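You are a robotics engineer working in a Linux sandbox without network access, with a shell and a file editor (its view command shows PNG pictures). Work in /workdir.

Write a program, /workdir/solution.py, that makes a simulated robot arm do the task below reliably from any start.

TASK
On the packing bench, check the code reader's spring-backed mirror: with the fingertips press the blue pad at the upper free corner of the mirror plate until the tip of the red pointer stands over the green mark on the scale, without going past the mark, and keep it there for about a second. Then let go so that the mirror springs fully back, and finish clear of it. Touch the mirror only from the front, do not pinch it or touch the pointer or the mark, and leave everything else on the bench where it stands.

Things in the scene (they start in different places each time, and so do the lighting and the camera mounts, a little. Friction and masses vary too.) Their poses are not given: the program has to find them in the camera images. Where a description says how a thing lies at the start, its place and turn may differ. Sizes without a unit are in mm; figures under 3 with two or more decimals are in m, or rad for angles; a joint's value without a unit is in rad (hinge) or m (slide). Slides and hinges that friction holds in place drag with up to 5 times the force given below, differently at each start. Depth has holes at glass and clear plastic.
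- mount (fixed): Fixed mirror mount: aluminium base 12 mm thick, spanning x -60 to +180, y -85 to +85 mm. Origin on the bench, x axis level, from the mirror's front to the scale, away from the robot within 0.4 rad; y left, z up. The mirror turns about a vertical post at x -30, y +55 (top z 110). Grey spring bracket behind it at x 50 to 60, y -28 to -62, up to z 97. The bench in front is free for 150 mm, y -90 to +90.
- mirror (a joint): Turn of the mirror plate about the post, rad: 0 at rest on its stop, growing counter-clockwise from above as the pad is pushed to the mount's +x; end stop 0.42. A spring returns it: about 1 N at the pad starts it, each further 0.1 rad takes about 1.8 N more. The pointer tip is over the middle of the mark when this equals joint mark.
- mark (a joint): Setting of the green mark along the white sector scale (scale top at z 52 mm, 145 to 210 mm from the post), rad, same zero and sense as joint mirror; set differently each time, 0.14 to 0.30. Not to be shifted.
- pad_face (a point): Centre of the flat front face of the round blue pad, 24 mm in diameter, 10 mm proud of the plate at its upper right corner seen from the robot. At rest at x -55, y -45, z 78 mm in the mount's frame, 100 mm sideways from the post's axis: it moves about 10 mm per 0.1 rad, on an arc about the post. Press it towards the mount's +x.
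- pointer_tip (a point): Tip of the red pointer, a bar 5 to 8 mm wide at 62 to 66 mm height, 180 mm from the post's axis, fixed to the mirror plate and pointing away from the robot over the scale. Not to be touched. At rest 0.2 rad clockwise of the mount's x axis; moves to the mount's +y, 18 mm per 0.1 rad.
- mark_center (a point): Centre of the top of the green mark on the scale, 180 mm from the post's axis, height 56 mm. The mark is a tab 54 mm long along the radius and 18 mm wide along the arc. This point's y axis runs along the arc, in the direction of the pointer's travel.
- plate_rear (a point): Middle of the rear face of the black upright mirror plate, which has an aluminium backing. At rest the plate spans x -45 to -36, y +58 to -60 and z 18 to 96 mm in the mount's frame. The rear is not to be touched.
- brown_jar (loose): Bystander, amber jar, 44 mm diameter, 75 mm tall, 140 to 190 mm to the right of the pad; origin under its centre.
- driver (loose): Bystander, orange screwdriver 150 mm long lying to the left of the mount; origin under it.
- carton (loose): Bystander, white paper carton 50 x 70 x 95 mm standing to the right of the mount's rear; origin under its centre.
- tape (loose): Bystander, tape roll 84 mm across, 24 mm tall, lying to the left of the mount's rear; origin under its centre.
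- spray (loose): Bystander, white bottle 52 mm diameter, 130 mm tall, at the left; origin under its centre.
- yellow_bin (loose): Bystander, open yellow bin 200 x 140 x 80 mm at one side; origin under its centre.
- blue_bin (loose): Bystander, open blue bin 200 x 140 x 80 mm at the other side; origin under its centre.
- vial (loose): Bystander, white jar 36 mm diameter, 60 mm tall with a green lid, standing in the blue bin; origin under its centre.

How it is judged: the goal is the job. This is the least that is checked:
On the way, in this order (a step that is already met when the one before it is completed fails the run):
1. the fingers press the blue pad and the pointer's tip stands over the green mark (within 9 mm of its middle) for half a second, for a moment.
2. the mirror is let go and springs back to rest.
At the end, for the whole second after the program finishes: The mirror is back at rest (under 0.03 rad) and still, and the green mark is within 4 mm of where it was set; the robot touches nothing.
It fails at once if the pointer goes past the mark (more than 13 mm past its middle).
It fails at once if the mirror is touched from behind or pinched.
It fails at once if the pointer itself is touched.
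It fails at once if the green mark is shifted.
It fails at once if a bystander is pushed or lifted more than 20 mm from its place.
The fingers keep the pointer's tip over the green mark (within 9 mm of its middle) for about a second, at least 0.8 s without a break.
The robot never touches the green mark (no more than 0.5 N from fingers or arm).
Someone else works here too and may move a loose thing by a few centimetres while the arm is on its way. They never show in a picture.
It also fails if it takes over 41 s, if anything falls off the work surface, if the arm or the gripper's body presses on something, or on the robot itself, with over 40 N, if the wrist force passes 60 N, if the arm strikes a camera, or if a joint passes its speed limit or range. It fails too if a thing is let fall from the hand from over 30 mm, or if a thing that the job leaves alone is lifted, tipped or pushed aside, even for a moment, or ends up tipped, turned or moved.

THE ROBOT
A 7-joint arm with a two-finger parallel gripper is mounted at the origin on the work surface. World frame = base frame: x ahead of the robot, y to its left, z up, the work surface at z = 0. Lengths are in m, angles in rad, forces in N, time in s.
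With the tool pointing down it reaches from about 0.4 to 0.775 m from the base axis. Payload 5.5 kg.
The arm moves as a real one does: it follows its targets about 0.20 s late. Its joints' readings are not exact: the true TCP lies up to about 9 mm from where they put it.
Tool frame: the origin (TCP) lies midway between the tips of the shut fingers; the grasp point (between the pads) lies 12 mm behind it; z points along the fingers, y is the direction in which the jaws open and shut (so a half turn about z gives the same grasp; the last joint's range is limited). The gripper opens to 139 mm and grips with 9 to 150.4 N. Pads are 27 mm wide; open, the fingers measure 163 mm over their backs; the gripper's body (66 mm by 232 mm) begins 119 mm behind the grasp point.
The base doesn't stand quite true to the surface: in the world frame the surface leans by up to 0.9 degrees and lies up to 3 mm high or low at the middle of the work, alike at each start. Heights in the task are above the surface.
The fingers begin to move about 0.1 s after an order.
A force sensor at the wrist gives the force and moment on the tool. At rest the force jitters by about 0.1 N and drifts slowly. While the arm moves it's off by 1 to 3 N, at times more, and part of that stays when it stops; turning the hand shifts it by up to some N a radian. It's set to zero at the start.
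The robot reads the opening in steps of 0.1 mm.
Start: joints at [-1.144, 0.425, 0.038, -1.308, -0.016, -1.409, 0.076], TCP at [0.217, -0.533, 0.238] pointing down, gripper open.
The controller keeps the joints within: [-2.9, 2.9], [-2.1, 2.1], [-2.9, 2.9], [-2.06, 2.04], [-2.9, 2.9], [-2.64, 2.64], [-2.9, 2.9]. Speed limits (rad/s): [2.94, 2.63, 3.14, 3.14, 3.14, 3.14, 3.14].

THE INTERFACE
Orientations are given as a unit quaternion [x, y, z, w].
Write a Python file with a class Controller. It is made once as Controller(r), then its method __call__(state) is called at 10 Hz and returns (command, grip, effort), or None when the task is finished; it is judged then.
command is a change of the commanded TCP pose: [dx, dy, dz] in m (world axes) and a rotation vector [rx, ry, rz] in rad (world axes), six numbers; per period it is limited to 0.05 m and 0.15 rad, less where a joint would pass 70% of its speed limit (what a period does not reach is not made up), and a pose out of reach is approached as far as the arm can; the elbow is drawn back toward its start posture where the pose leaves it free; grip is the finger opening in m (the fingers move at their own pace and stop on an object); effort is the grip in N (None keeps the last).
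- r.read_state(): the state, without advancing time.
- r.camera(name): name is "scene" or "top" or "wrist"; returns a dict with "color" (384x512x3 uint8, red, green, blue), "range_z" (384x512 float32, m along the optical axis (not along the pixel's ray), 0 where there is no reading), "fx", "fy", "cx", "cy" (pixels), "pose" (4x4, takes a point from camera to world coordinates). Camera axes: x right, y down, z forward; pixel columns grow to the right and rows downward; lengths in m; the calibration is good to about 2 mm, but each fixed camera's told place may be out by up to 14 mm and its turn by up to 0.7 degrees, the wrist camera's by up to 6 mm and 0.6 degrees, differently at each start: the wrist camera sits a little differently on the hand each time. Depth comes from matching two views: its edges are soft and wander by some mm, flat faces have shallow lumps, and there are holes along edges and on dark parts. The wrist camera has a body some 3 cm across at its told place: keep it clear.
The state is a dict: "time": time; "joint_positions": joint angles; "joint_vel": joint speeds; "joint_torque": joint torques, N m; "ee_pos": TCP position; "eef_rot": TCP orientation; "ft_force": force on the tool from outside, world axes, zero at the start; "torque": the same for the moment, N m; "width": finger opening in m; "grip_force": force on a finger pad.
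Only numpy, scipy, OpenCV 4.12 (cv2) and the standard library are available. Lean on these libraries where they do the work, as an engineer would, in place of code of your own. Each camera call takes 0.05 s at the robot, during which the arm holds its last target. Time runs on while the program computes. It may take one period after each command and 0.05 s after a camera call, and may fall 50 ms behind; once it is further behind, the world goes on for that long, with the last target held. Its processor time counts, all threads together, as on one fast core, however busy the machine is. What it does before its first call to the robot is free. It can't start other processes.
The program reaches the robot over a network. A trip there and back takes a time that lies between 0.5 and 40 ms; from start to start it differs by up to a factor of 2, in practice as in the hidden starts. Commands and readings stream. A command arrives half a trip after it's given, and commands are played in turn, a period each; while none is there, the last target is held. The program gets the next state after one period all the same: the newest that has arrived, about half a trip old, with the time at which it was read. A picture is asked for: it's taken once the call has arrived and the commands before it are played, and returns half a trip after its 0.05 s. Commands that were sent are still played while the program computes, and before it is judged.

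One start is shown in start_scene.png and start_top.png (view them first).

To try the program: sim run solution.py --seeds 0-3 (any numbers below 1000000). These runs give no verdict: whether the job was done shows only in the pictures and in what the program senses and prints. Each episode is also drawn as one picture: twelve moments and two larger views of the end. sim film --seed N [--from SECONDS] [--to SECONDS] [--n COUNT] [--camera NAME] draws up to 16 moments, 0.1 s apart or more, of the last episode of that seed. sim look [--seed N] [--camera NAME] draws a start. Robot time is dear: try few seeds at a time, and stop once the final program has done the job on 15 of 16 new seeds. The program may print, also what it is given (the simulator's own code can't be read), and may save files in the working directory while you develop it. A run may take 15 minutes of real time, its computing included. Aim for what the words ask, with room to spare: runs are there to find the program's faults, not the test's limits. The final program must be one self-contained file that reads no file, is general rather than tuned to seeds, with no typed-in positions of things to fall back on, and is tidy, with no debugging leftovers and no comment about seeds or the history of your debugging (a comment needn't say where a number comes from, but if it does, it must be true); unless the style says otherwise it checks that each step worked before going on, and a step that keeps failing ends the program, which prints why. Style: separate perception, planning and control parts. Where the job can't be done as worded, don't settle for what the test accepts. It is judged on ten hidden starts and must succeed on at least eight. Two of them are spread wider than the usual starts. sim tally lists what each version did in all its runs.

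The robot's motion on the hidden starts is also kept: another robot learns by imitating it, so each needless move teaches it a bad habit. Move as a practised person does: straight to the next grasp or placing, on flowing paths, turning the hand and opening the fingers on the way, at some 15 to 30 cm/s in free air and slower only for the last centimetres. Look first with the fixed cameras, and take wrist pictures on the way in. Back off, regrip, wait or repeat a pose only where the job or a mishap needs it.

View /workdir/start_scene.png

View /workdir/start_top.png

```bash
cd /workdir; ls -la; sim --help; sim run --help; sim look --help; sim film --help; nproc; python3 -c "import matplotlib; print(1)"
```

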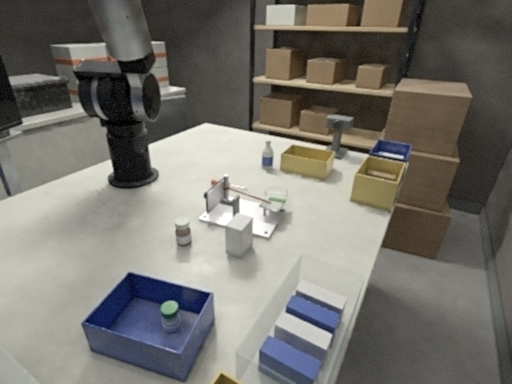

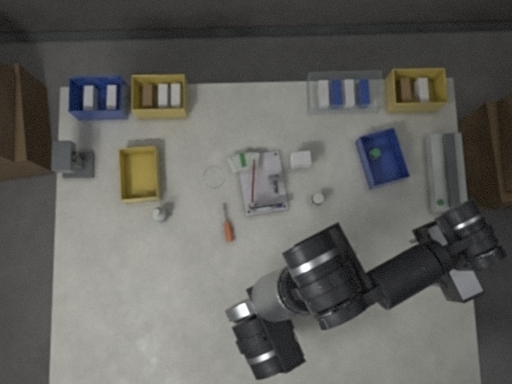

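```text
total 532
drwxr-xr-x  3 agent agent   4096 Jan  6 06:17 .
drwxr-xr-x 23 root  root    4096 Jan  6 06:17 ..
drwxr-xr-x  2 agent agent   4096 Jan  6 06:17 pics
-rw-r--r--  1 agent agent 273128 Jan  1  1970 start_scene.png
-rw-r--r--  1 agent agent 257382 Jan  1  1970 start_top.png
usage: sim [-h] {run,look,film,tally} ...

positional arguments:
  {run,look,film,tally}

options:
  -h, --help            show this help message and exit
usage: sim run [-h] [--seeds SEEDS] [--film] program

positional arguments:
  program

options:
  -h, --help     show this help message and exit
  --seeds SEEDS
  --film
usage: sim look [-h] [--seed SEED] [--camera CAMERA]

options:
  -h, --help       show this help message and exit
  --seed SEED
  --camera CAMERA
usage: sim film [-h] [--seed SEED] [--from START] [--to STOP] [--n N]
                [--camera CAMERA]

options:
  -h, --help       show this help message and exit
  --seed SEED
  --from START
  --to STOP
  --n N
  --camera CAMERA
4
Traceback (most recent call last):
  File "<string>", line 1, in <module>
    import matplotlib; print(1)
    ^^^^^^^^^^^^^^^^^
ModuleNotFoundError: No module named 'matplotlib'
```

```bash
cd /workdir; mkdir -p data; cat > dump.py <<'E'
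import numpy as np, pickle, glob
class Controller:
    def __init__(s,r):
        s.r=r
    def __call__(s,st):
        d={n:s.r.camera(n) for n in ("scene","top","wrist")}
        d['state']=st
        k=len(glob.glob('/workdir/data/start*.pkl'))
        pickle.dump(d,open(f'/workdir/data/start{k}.pkl','wb'))
        np.set_printoptions(precision=4,suppress=True)
        if k==0: print(st)
        for n in ("scene","top","wrist"):
            print(k,n,d[n]['fx'],d[n]['fy'],d[n]['cx'],d[n]['cy']); print(d[n]['pose'])
        return None
E
sim run dump.py --seeds 0-5; ls data pics
```

```text
seed 0: ran (1.57 s)
  peaks (forces smoothed over 0.04 s; joint_speed as a share of its limit): {'wrist_N': 0.04, 'joint_speed': 0.0}
  printed:
    1 scene 305.82536580686974 305.82536580686974 249.3453710597448 190.5460931919304
    [[ 0.8568  0.2447 -0.4539  0.9713]
     [ 0.5154 -0.3777  0.7692 -0.7743]
     [ 0.0168 -0.893  -0.4497  0.5492]
     [ 0.      0.      0.      1.    ]]
    1 top 479.3396219020213 479.3396219020213 252.1141763365339 190.84130449217795
    [[ 0.0053 -0.9843  0.1765  0.1876]
     [-1.     -0.0043  0.006   0.0192]
     [-0.0052 -0.1765 -0.9843  1.8586]
     [ 0.      0.      0.      1.    ]]
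    1 wrist 282.6524221324885 282.6524221324885 254.66194486203247 191.12891549662697
    [[-0.926  -0.3686 -0.0811  0.2302]
     [-0.3775  0.9042  0.1998 -0.6106]
     [-0.0003  0.2156 -0.9765  0.4794]
     [ 0.      0.      0.      1.    ]]
seed 1: ran (1.53 s)
  peaks (forces smoothed over 0.04 s; joint_speed as a share of its limit): {'wrist_N': 0.04, 'joint_speed': 0.0}
  printed:
    3 scene 305.82536580686974 305.82536580686974 249.3453710597448 190.5460931919304
    [[ 0.8722  0.2326 -0.4304  0.959 ]
     [ 0.4892 -0.4175  0.7658 -0.7511]
     [-0.0015 -0.8784 -0.4779  0.542 ]
     [ 0.      0.      0.      1.    ]]
    3 top 479.3396219020213 479.3396219020213 252.1141763365339 190.84130449217795
    [[ 0.0144 -0.9833  0.1813  0.1774]
     [-0.9999 -0.015  -0.0024  0.0431]
     [ 0.0051 -0.1813 -0.9834  1.8341]
     [ 0.      0.      0.      1.    ]]
    3 wrist 282.6524221324885 282.6524221324885 254.66194486203247 191.12891549662697
    [[-0.926  -0.3686 -0.0811  0.2302]
     [-0.3775  0.9042  0.1998 -0.6106]
     [-0.0003  0.2156 -0.9765  0.4794]
     [ 0.      0.      0.      1.    ]]
seed 2: ran (1.56 s)
  peaks (forces smoothed over 0.04 s; joint_speed as a share of its limit): {'wrist_N': 0.04, 'joint_speed': 0.0}
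  printed:
    2 scene 305.82536580686974 305.82536580686974 249.3453710597448 190.5460931919304
    [[ 0.8698  0.2401 -0.4311  0.9414]
     [ 0.4926 -0.3701  0.7877 -0.7415]
     [ 0.0296 -0.8974 -0.4402  0.5357]
     [ 0.      0.      0.      1.    ]]
    2 top 479.3396219020213 479.3396219020213 252.1141763365339 190.84130449217795
    [[ 0.0014 -0.9835  0.1811  0.1821]
     [-0.9996  0.0037  0.0275  0.0105]
     [-0.0277 -0.1811 -0.9831  1.8442]
     [ 0.      0.      0.      1.    ]]
    2 wrist 282.6524221324885 282.6524221324885 254.66194486203247 191.12891549662697
    [[-0.926  -0.3686 -0.0811  0.2302]
     [-0.3775  0.9042  0.1998 -0.6106]
     [-0.0003  0.2156 -0.9765  0.4794]
     [ 0.      0.      0.      1.    ]]
seed 3: ran (1.57 s)
  peaks (forces smoothed over 0.04 s; joint_speed as a share of its limit): {'wrist_N': 0.04, 'joint_speed': 0.0}
  printed:
    {'time': 0.0, 'joint_positions': array([-1.1444,  0.4248,  0.0377, -1.3083, -0.0155, -1.4088,  0.0764]), 'joint_vel': array([ 0.0001,  0.0002, -0.0001, -0.0004,  0.    , -0.0011,  0.0002]), 'joint_torque': array([ -0.8106, -72.2186,  -3.4381,  28.6828,  -1.9573,   0.0111,
             0.0061]), 'ee_pos': array([ 0.217 , -0.5325,  0.2385]), 'eef_rot': array([ 0.8298, -0.558 ,  0.    , -0.0001]), 'ft_force': array([0., 0., 0.]), 'torque': array([-0.0031, -0.0043, -0.0065]), 'grip_force': 0.0, 'width': 0.13872900000000002}
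    0 scene 305.82536580686974 305.82536580686974 249.3453710597448 190.5460931919304
    [[ 0.8602  0.2374 -0.4513  0.9612]
     [ 0.5099 -0.3834  0.7701 -0.7391]
     [ 0.0098 -0.8925 -0.4508  0.5361]
     [ 0.      0.      0.      1.    ]]
    0 top 479.3396219020213 479.3396219020213 252.1141763365339 190.84130449217795
    [[ 0.0142 -0.9884  0.1509  0.2102]
     [-0.9999 -0.0134  0.0061  0.0061]
     [-0.004  -0.151  -0.9885  1.8747]
     [ 0.      0.      0.      1.    ]]
    0 wrist 282.6524221324885 282.6524221324885 254.66194486203247 191.12891549662697
    [[-0.926  -0.3686 -0.0811  0.2302]
     [-0.3775  0.9042  0.1998 -0.6106]
     [-0.0003  0.2156 -0.9765  0.4794]
     [ 0.      0.      0.      1.    ]]
seed 4: ran (1.57 s)
  peaks (forces smoothed over 0.04 s; joint_speed as a share of its limit): {'wrist_N': 0.04, 'joint_speed': 0.0}
  printed:
    5 scene 305.82536580686974 305.82536580686974 249.3453710597448 190.5460931919304
    [[ 0.8316  0.2557 -0.493   0.9853]
     [ 0.5548 -0.3414  0.7588 -0.7524]
     [ 0.0257 -0.9045 -0.4257  0.5391]
     [ 0.      0.      0.      1.    ]]
    5 top 479.3396219020213 479.3396219020213 252.1141763365339 190.84130449217795
    [[-0.0332 -0.9838  0.1762  0.1942]
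     [-0.9994  0.0347  0.0055  0.0139]
     [-0.0116 -0.1759 -0.9843  1.8537]
     [ 0.      0.      0.      1.    ]]
    5 wrist 282.6524221324885 282.6524221324885 254.66194486203247 191.12891549662697
    [[-0.926  -0.3686 -0.0811  0.2302]
     [-0.3775  0.9042  0.1998 -0.6106]
     [-0.0003  0.2156 -0.9765  0.4794]
     [ 0.      0.      0.      1.    ]]
seed 5: ran (1.53 s)
  peaks (forces smoothed over 0.04 s; joint_speed as a share of its limit): {'wrist_N': 0.04, 'joint_speed': 0.0}
  printed:
    4 scene 305.82536580686974 305.82536580686974 249.3453710597448 190.5460931919304
    [[ 0.8537  0.2368 -0.4638  0.9874]
     [ 0.5207 -0.3766  0.7662 -0.7495]
     [ 0.0068 -0.8956 -0.4448  0.5424]
     [ 0.      0.      0.      1.    ]]
    4 top 479.3396219020213 479.3396219020213 252.1141763365339 190.84130449217795
    [[-0.0123 -0.9848  0.173   0.1851]
     [-0.9999  0.0125  0.0005  0.0201]
     [-0.0027 -0.173  -0.9849  1.8641]
     [ 0.      0.      0.      1.    ]]
    4 wrist 282.6524221324885 282.6524221324885 254.66194486203247 191.12891549662697
    [[-0.926  -0.3686 -0.0811  0.2302]
     [-0.3775  0.9042  0.1998 -0.6106]
     [-0.0003  0.2156 -0.9765  0.4794]
     [ 0.      0.      0.      1.    ]]
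6 run
data:
start0.pkl
start1.pkl
start2.pkl
start3.pkl
start4.pkl
start5.pkl

pics:
```

```bash
cd /workdir; cat > v.py <<'E'
import numpy as np,cv2,pickle
rows=[]
for k in range(6):
    d=pickle.load(open(f'data/start{k}.pkl','rb'))
    def crop(n,c,h,sc):
        im=d[n]; T=np.linalg.inv(im['pose']); p=T[:3,:3]@c+T[:3,3]
        u=int(im['fx']*p[0]/p[2]+im['cx']);v=int(im['fy']*p[1]/p[2]+im['cy'])
        col=im['color'][v-h:v+h,u-h:u+h,::-1]
        z=im['range_z']; vv,uu=np.mgrid[:384,:512]
        P=np.stack([(uu-im['cx'])/im['fx']*z,(vv-im['cy'])/im['fy']*z,z],-1)@im['pose'][:3,:3].T+im['pose'][:3,3]
        H=cv2.applyColorMap(np.clip((P[...,2]+.02)/.14*255,0,255).astype(np.uint8),cv2.COLORMAP_JET);H[z==0]=0
        return [cv2.resize(x,(420,420),interpolation=cv2.INTER_CUBIC) for x in (col,H[v-h:v+h,u-h:u+h])]
    rows.append(np.hstack(crop('top',np.array([.6,0,.03]),60,1)+crop('scene',np.array([.6,0,.03]),75,1)))
cv2.imwrite('pics/a.png',np.vstack(rows[:3]));cv2.imwrite('pics/b.png',np.vstack(rows[3:]))
cv2.imwrite('pics/w.png',cv2.resize(d['wrist']['color'][...,::-1],None,fx=2,fy=2))
E
python3 v.py
```

View /workdir/pics/a.png

View /workdir/pics/b.png

View /workdir/pics/w.png

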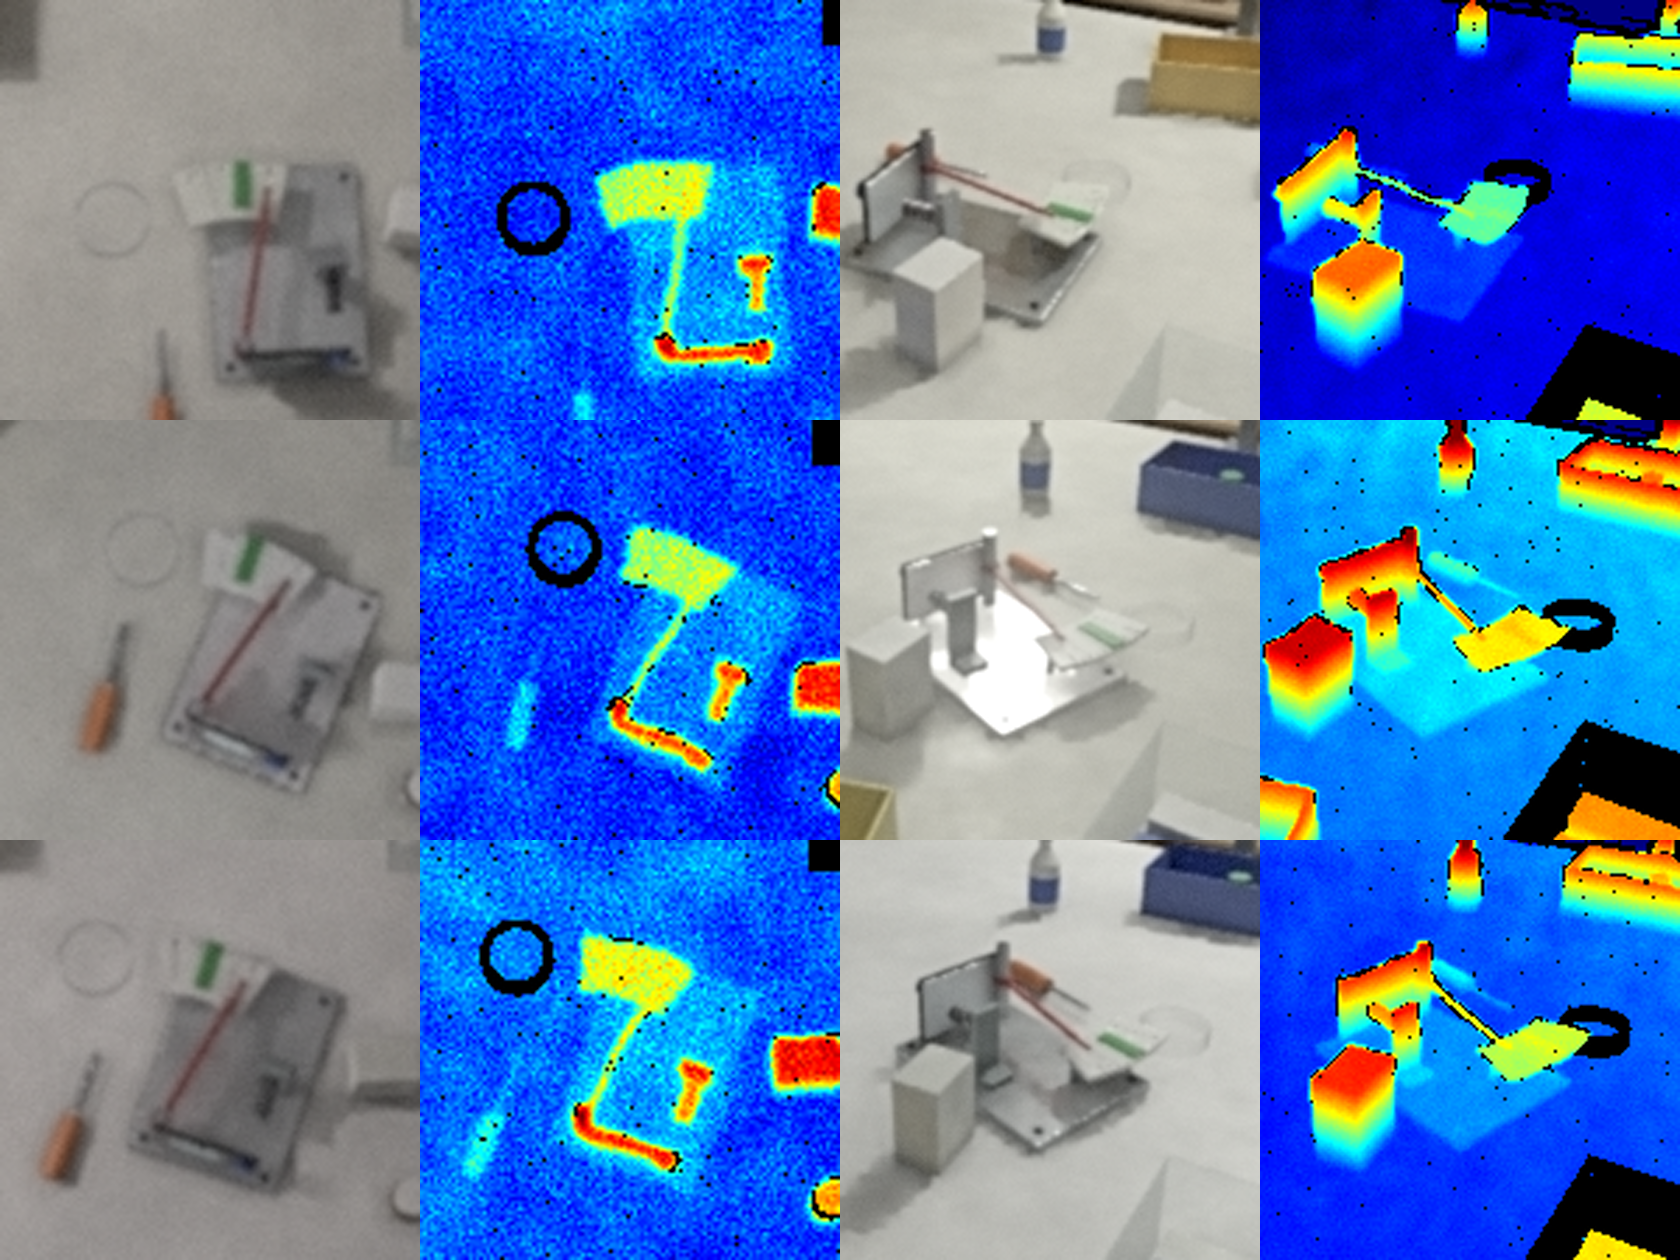

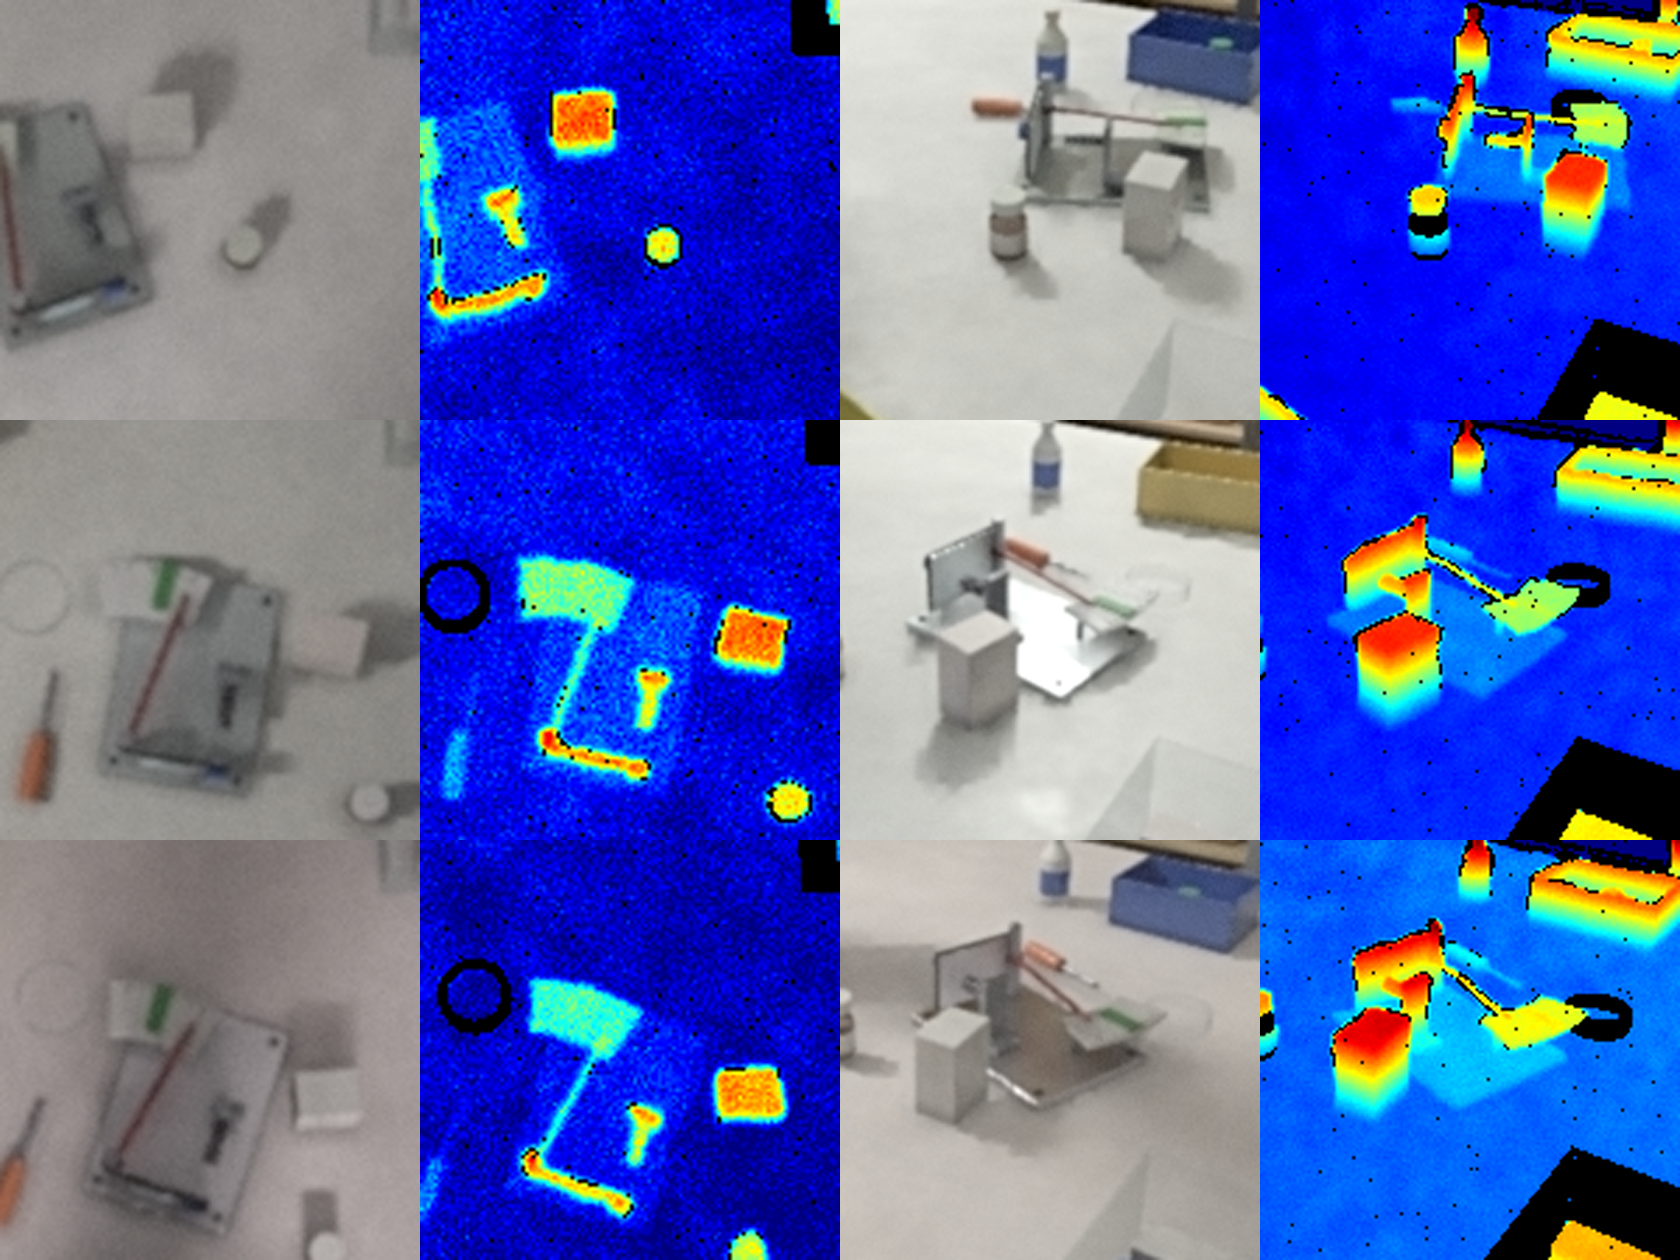

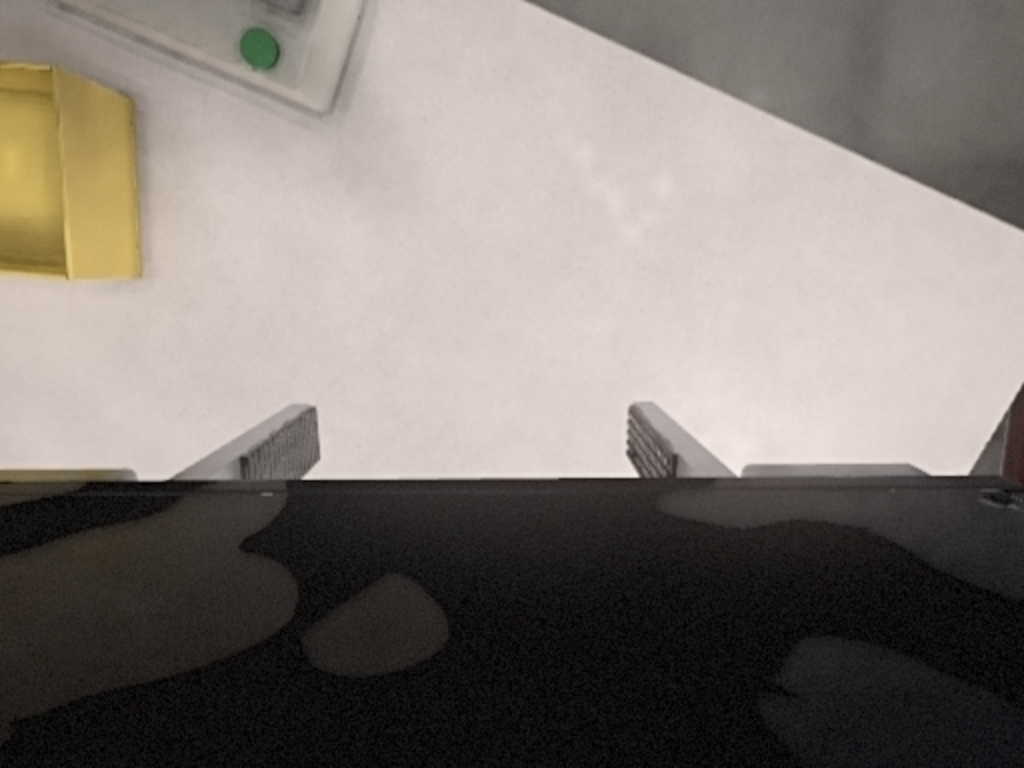

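```bash
cd /workdir; cat > coarse.py <<'E'
import numpy as np,cv2,pickle,time
def project(im,P):
    T=im['pose']; c=(P-T[:3,3])@T[:3,:3]
    return np.stack([im['fx']*c[...,0]/c[...,2]+im['cx'],im['fy']*c[...,1]/c[...,2]+im['cy']],-1)
def cloud(im):
    z=im['range_z']; vv,uu=np.mgrid[:384,:512]
    return np.stack([(uu-im['cx'])/im['fx']*z,(vv-im['cy'])/im['fy']*z,z],-1)@im['pose'][:3,:3].T+im['pose'][:3,3]
def ortho(im,arr,z,g=0.002):
    X,Y=np.meshgrid(np.arange(.25,.95,g),np.arange(-.45,.45,g))
    uv=project(im,np.stack([X,Y,0*X+z],-1)).astype(np.float32)
    return cv2.remap(arr,uv[...,0],uv[...,1],cv2.INTER_LINEAR)
if __name__=='__main__':
  out=[]
  for k in range(6):
    im=pickle.load(open(f'data/start{k}.pkl','rb'))['top']
    c=im['color'].astype(np.float32); s=c.sum(-1)+30
    red=(c[...,0]-c[...,1])/s; gr=(c[...,1]-(c[...,0]+c[...,2])/2)/s
    r=ortho(im,red,.064); g=ortho(im,gr,.056)
    out.append(np.vstack([ortho(im,im['color'],.06)[...,::-1],np.clip(np.dstack([0*r,g,r])*1500,0,255).astype(np.uint8)]))
  cv2.imwrite('pics/a.png',np.hstack(out))
E
python3 coarse.py
```

View /workdir/pics/a.png

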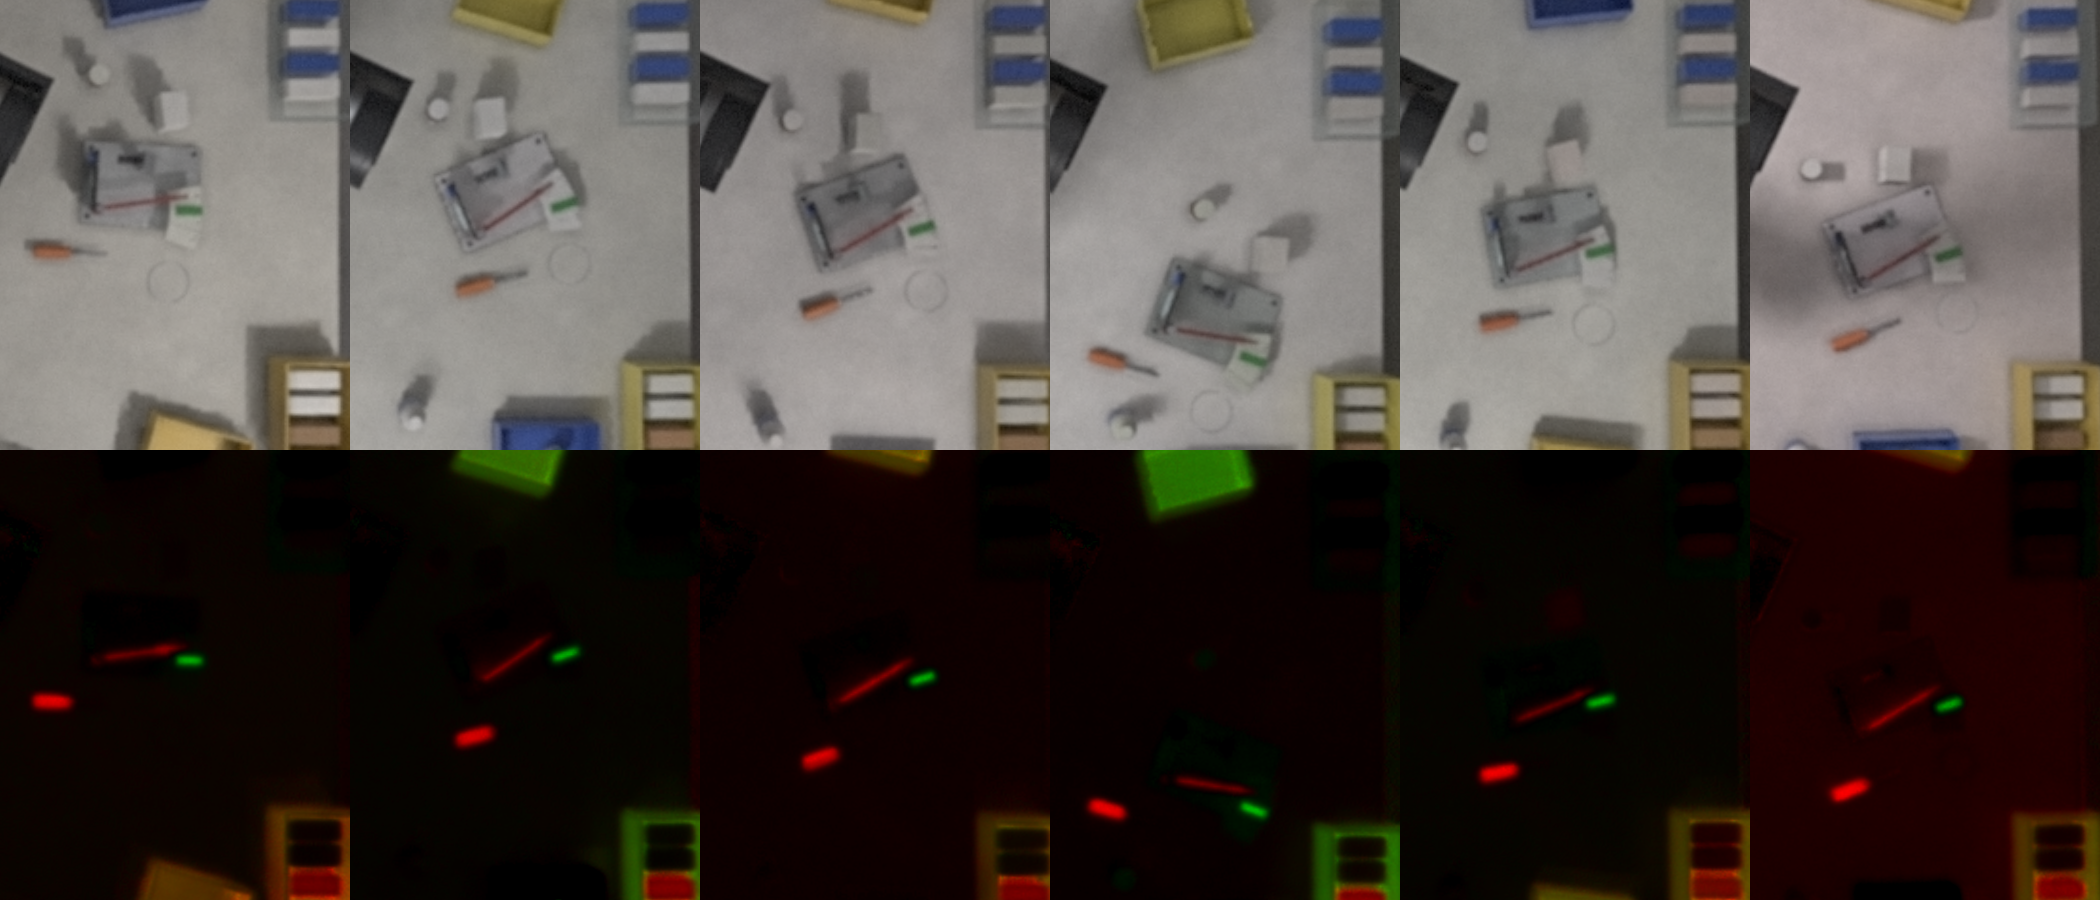

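```bash
cd /workdir; cat > explore.py <<'E'
import numpy as np, cv2, pickle, time
from scipy.spatial.transform import Rotation as R
def back(im,uv,z):
    T=im['pose']; d=np.c_[(uv[:,0]-im['cx'])/im['fx'],(uv[:,1]-im['cy'])/im['fy'],np.ones(len(uv))]@T[:3,:3].T
    return (T[:3,3]+d*((z-T[2,3])/d[:,2])[:,None])[:,:2]
def blobs(im,m,z):
    n,l,st,_=cv2.connectedComponentsWithStats(m.astype(np.uint8)); o=[]
    for i in range(1,n):
        if st[i,4]<15 or st[i,4]>600: continue
        v,u=np.nonzero(l==i); p=back(im,np.c_[u,v],z); c=p.mean(0); w,V=np.linalg.eigh(np.cov(p.T)); o.append((c,V[:,1],np.sqrt(12*np.abs(w))))
    return o
def coarse(im):
    c=im['color'].astype(np.float32); s=c.sum(-1)+30
    k=np.ones((9,9),np.uint8)
    red=cv2.morphologyEx((c[...,0]-c[...,1])/s,cv2.MORPH_TOPHAT,k); gr=(c[...,1]-np.maximum(c[...,0],c[...,2]))/s
    for p,d,w in blobs(im,red>.04,.064):
        if w[1]<.12 or w[0]>.02: continue
        d=d*np.sign(d[0])
        for m,_,wm in blobs(im,gr>.04,.056):
            a=(m-p)@d; b=(m-p)@[-d[1],d[0]]
            if .05<a<.12 and .01<b<.07:
                post=p+d*(a-np.sqrt(.18**2-b*b)); return post,np.arctan2(d[1],d[0])+.2,np.arcsin(b/.18)
class Controller:
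    def __init__(s,r): s.r=r; s.g=None; s.log=[]; s.pics=[]
    def __call__(s,st):
        s.st=st; s.log.append(st)
        if s.g is None: s.g=s.run()
        return next(s.g,None)
    def move(s,p,rot,T,snap=()):
        p0,r0=s.p.copy(),s.rot; n=int(T*10); rv=(rot*r0.inv()).as_rotvec()
        for i in range(1,n+1):
            if i in snap: s.snap()
            u=i/n; u=u*u*(3-2*u); pn=p0+(p-p0)*u; rn=R.from_rotvec(rv*u)*r0
            c=np.r_[pn-s.p,(rn*s.rot.inv()).as_rotvec()]; s.p,s.rot=pn,rn; s.st['cmd']=pn
            yield c,0.,20.
    def snap(s):
        im=s.r.camera('wrist'); im['before']=s.st; im['after']=s.r.read_state(); s.pics.append(im)
    def run(s):
        post,yaw,mk=coarse(s.r.camera('top')); print(post,yaw,mk)
        s.p=s.st['ee_pos'].copy(); s.rot=R.from_quat(s.st['eef_rot'])
        Z=R.from_euler('z',yaw); W=lambda x,y,z: Z.apply([x+.03,y-.055,z])+np.r_[post,0]
        O=lambda t: Z*R.from_euler('y',-t)*R.from_euler('x',np.pi)
        yield from s.move(W(-.11,-.045,.16),O(.15),3,(24,27,30))
        yield from s.move(s.p,s.rot,.5,(5,))
        yield from s.move(W(-.11,-.045,.078),O(.15),1,(5,))
        yield from s.move(s.p,s.rot,.6,(6,))
        yield from s.move(s.p,O(.35),1)
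        yield from s.move(s.p,s.rot,.6,(6,))
        print(s.p,s.st['ee_pos'],s.st['joint_positions'])
        pickle.dump((s.log,s.pics,(post,yaw,mk)),open(f'/workdir/data/ex_{post[0]:.3f}.pkl','wb'))
E
python3 -c "
from explore import *
for k in range(6): print(coarse(pickle.load(open(f'data/start{k}.pkl','rb'))['top']))"
sim run explore.py --seeds 3; ls data pics
```

```text
(array([ 0.44858138, -0.03434864]), np.float64(0.06876864545211545), np.float64(0.1539702553083001))
(array([0.5089022 , 0.01457264]), np.float64(-0.4001058797235569), np.float64(0.28130815572419))
(array([0.52062374, 0.05718429]), np.float64(-0.33264482841044446), np.float64(0.24745255985924072))
(array([0.48808246, 0.20645119]), np.float64(0.35691305306886156), np.float64(0.19880400482743207))
(array([0.47507376, 0.09234613]), np.float64(-0.18085269851046482), np.float64(0.1554632474462824))
(array([0.47537691, 0.11148012]), np.float64(-0.33442711255808183), np.float64(0.23670926034353873))
seed 3: ran (8.78 s)
  peaks (forces smoothed over 0.04 s; joint_speed as a share of its limit): {'wrist_N': 1.62, 'joint_speed': 0.62}
  printed:
    [ 0.44843919 -0.03432504] 0.06773763318861481 0.1537253756870521
    [ 0.37539124 -0.13951058  0.078     ] [ 0.37369271 -0.13894698  0.07852413] [ 0.33124037  0.96526203 -1.46367351 -2.05533376  1.40323422 -1.28228432
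     -1.76707381]
seed 3 drawn, picture: /workdir/pics/film_7_3.png
1 run
data:
ex_0.448.pkl
start0.pkl
start1.pkl
start2.pkl
start3.pkl
start4.pkl
start5.pkl

pics:
a.png
b.png
film_7_3.png
w.png
```

```bash
cd /workdir; cat > v2.py <<'E'
import numpy as np,cv2,pickle
from coarse import cloud
np.set_printoptions(precision=3,suppress=True,linewidth=150)
log,pics,m=pickle.load(open('data/ex_0.448.pkl','rb'))
for s in log[::2]: print(round(s['time'],2),s['ee_pos'],s.get('cmd'),s['joint_positions'],s['ft_force'],round(s['width'],3))
for p in pics: print(p['before']['time'],p['after']['time'],p['pose'][:3,3],p['after']['ee_pos'])
c=[p['color'][:260,:,::-1] for p in pics]
def H(p):
    h=cv2.applyColorMap(np.clip((cloud(p)[...,2]+.02)/.16*255,0,255).astype(np.uint8),cv2.COLORMAP_JET);h[p['range_z']==0]=0;return h[:260]
cv2.imwrite('pics/a.png',cv2.resize(np.vstack([np.hstack([c[i],H(pics[i]),c[i+1]]) for i in (0,3,5)]),None,fx=1.3,fy=1.3))
E
python3 v2.py
```

View /workdir/pics/a.png

View /workdir/pics/film_7_3.png

```text
0.0 [ 0.217 -0.532  0.238] [ 0.218 -0.531  0.238] [-1.144  0.425  0.038 -1.308 -0.016 -1.409  0.076] [0. 0. 0.] 0.139
0.28 [ 0.217 -0.532  0.239] [ 0.221 -0.521  0.236] [-1.144  0.425  0.038 -1.308 -0.016 -1.409  0.076] [-0.19   0.12  -0.303] 0.131
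0.47 [ 0.218 -0.529  0.237] [ 0.229 -0.503  0.233] [-1.14   0.417  0.038 -1.323 -0.015 -1.401  0.067] [-0.426 -1.549 -0.079] 0.076
0.68 [ 0.223 -0.516  0.235] [ 0.239 -0.478  0.228] [-1.125  0.392  0.038 -1.366 -0.011 -1.378  0.042] [-0.292  0.084 -0.02 ] 0.017
0.88 [ 0.232 -0.495  0.231] [ 0.251 -0.448  0.222] [-1.1    0.355  0.039 -1.43  -0.006 -1.344  0.003] [ 0.619  0.434 -0.142] 0.0
1.07 [ 0.243 -0.469  0.226] [ 0.265 -0.413  0.215] [-1.066  0.308  0.041 -1.508  0.001 -1.303 -0.046] [-0.316 -0.067 -1.094] 0.0
1.27 [ 0.256 -0.437  0.22 ] [ 0.28  -0.375  0.207] [-1.023  0.256  0.046 -1.595  0.01  -1.257 -0.103] [-0.705 -0.066 -0.355] 0.0
1.48 [ 0.27  -0.401  0.213] [ 0.296 -0.336  0.199] [-0.972  0.203  0.053 -1.683  0.019 -1.21  -0.162] [ 0.771  0.073 -0.146] 0.0
1.68 [ 0.286 -0.363  0.205] [ 0.312 -0.297  0.191] [-0.914  0.15   0.062 -1.768  0.029 -1.164 -0.219] [ 0.392 -0.386  0.536] 0.0
1.88 [ 0.301 -0.324  0.198] [ 0.327 -0.259  0.184] [-0.849  0.102  0.074 -1.846  0.04  -1.121 -0.272] [-0.069 -0.857 -1.294] 0.0
2.08 [ 0.317 -0.285  0.19 ] [ 0.341 -0.224  0.177] [-0.78   0.061  0.087 -1.915  0.05  -1.08  -0.318] [-1.985  0.657  0.104] 0.0
2.27 [ 0.332 -0.249  0.183] [ 0.354 -0.194  0.171] [-0.706  0.03   0.096 -1.971  0.059 -1.042 -0.356] [ 0.464  0.959 -0.46 ] 0.0
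2.58 [ 0.351 -0.201  0.174] [ 0.364 -0.169  0.166] [-0.576  0.005  0.084 -2.024  0.067 -0.996 -0.395] [-0.866  1.596 -1.142] 0.0
2.77 [ 0.358 -0.185  0.17 ] [ 0.371 -0.151  0.162] [-0.505  0.004  0.056 -2.037  0.069 -0.977 -0.409] [-0.879 -0.857  0.063] 0.0
3.07 [ 0.368 -0.159  0.165] [ 0.375 -0.141  0.16 ] [-0.37   0.012 -0.01  -2.045  0.071 -0.952 -0.425] [-1.726 -0.673  0.195] 0.0
3.36 [ 0.374 -0.143  0.162] [ 0.375 -0.14   0.16 ] [-0.277  0.022 -0.062 -2.046  0.074 -0.936 -0.435] [-1.138  0.013 -0.594] 0.0
3.56 [ 0.374 -0.14   0.16 ] [ 0.375 -0.14   0.16 ] [-0.255  0.027 -0.077 -2.046  0.075 -0.932 -0.438] [-1.397  0.135 -0.116] 0.0
3.76 [ 0.375 -0.14   0.16 ] [ 0.375 -0.14   0.16 ] [-0.245  0.03  -0.086 -2.044  0.075 -0.932 -0.438] [-1.349  0.055 -0.241] 0.0
4.05 [ 0.375 -0.14   0.16 ] [ 0.375 -0.14   0.151] [-0.235  0.032 -0.096 -2.041  0.076 -0.932 -0.439] [-1.424  0.134 -0.099] 0.0
4.25 [ 0.376 -0.14   0.158] [ 0.375 -0.14   0.131] [-0.217  0.038 -0.115 -2.041  0.079 -0.923 -0.442] [-1.293 -0.021  0.37 ] 0.0
4.55 [ 0.376 -0.14   0.137] [ 0.375 -0.14   0.107] [-0.1    0.098 -0.24  -2.046  0.109 -0.865 -0.47 ] [-1.557  0.731 -0.888] 0.0
4.75 [ 0.377 -0.139  0.123] [ 0.375 -0.14   0.087] [-0.027  0.142 -0.325 -2.048  0.148 -0.823 -0.507] [-0.941  0.076  0.624] 0.0
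4.95 [ 0.376 -0.139  0.1  ] [ 0.375 -0.14   0.078] [ 0.065  0.218 -0.438 -2.05   0.225 -0.769 -0.579] [-2.28   0.5   -0.715] 0.0
5.15 [ 0.375 -0.139  0.083] [ 0.375 -0.14   0.078] [ 0.118  0.28  -0.511 -2.051  0.298 -0.733 -0.648] [-1.059  0.049 -0.743] 0.0
5.35 [ 0.375 -0.139  0.079] [ 0.375 -0.14   0.078] [ 0.13   0.296 -0.532 -2.052  0.324 -0.722 -0.673] [-0.967  0.251 -0.325] 0.0
5.55 [ 0.376 -0.14   0.079] [ 0.375 -0.14   0.078] [ 0.131  0.296 -0.535 -2.052  0.328 -0.72  -0.677] [-1.134 -0.062 -0.32 ] 0.0
5.85 [ 0.375 -0.14   0.078] [ 0.375 -0.14   0.078] [ 0.132  0.298 -0.535 -2.052  0.328 -0.72  -0.677] [-1.139  0.15  -0.287] 0.0
6.05 [ 0.376 -0.14   0.078] [ 0.375 -0.14   0.078] [ 0.146  0.302 -0.557 -2.052  0.35  -0.716 -0.699] [-1.041  0.067  0.135] 0.0
6.25 [ 0.375 -0.139  0.078] [ 0.375 -0.14   0.078] [ 0.216  0.332 -0.668 -2.053  0.461 -0.706 -0.81 ] [-1.397  0.337  0.133] 0.0
6.45 [ 0.374 -0.137  0.077] [ 0.375 -0.14   0.078] [ 0.315  0.406 -0.857 -2.054  0.686 -0.721 -1.039] [-1.117 -0.119 -0.233] 0.0
6.65 [ 0.367 -0.132  0.076] [ 0.375 -0.14   0.078] [ 0.382  0.573 -1.11  -2.055  1.013 -0.861 -1.373] [-1.225  1.279 -0.793] 0.0
6.85 [ 0.36  -0.138  0.071] [ 0.375 -0.14   0.078] [ 0.36   0.869 -1.375 -2.055  1.304 -1.154 -1.665] [-2.12  -0.341 -0.856] 0.0
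7.05 [ 0.367 -0.142  0.072] [ 0.375 -0.14   0.078] [ 0.335  0.971 -1.453 -2.055  1.39  -1.262 -1.752] [-0.725 -0.117 -0.505] 0.0
7.25 [ 0.373 -0.139  0.078] [ 0.375 -0.14   0.078] [ 0.332  0.965 -1.462 -2.055  1.402 -1.28  -1.765] [-0.845  0.183 -0.185] 0.0
2.375 2.475 [ 0.384 -0.254  0.426] [ 0.346 -0.215  0.176]
2.775 2.8667 [ 0.401 -0.202  0.419] [ 0.362 -0.175  0.168]
3.1667 3.2583 [ 0.412 -0.167  0.413] [ 0.373 -0.148  0.163]
3.7583 3.85 [ 0.416 -0.154  0.41 ] [ 0.375 -0.14   0.16 ]
4.35 4.45 [ 0.417 -0.155  0.401] [ 0.377 -0.14   0.146]
5.55 5.65 [ 0.417 -0.154  0.329] [ 0.376 -0.14   0.079]
7.25 7.3417 [ 0.369 -0.16   0.331] [ 0.374 -0.139  0.079]
```

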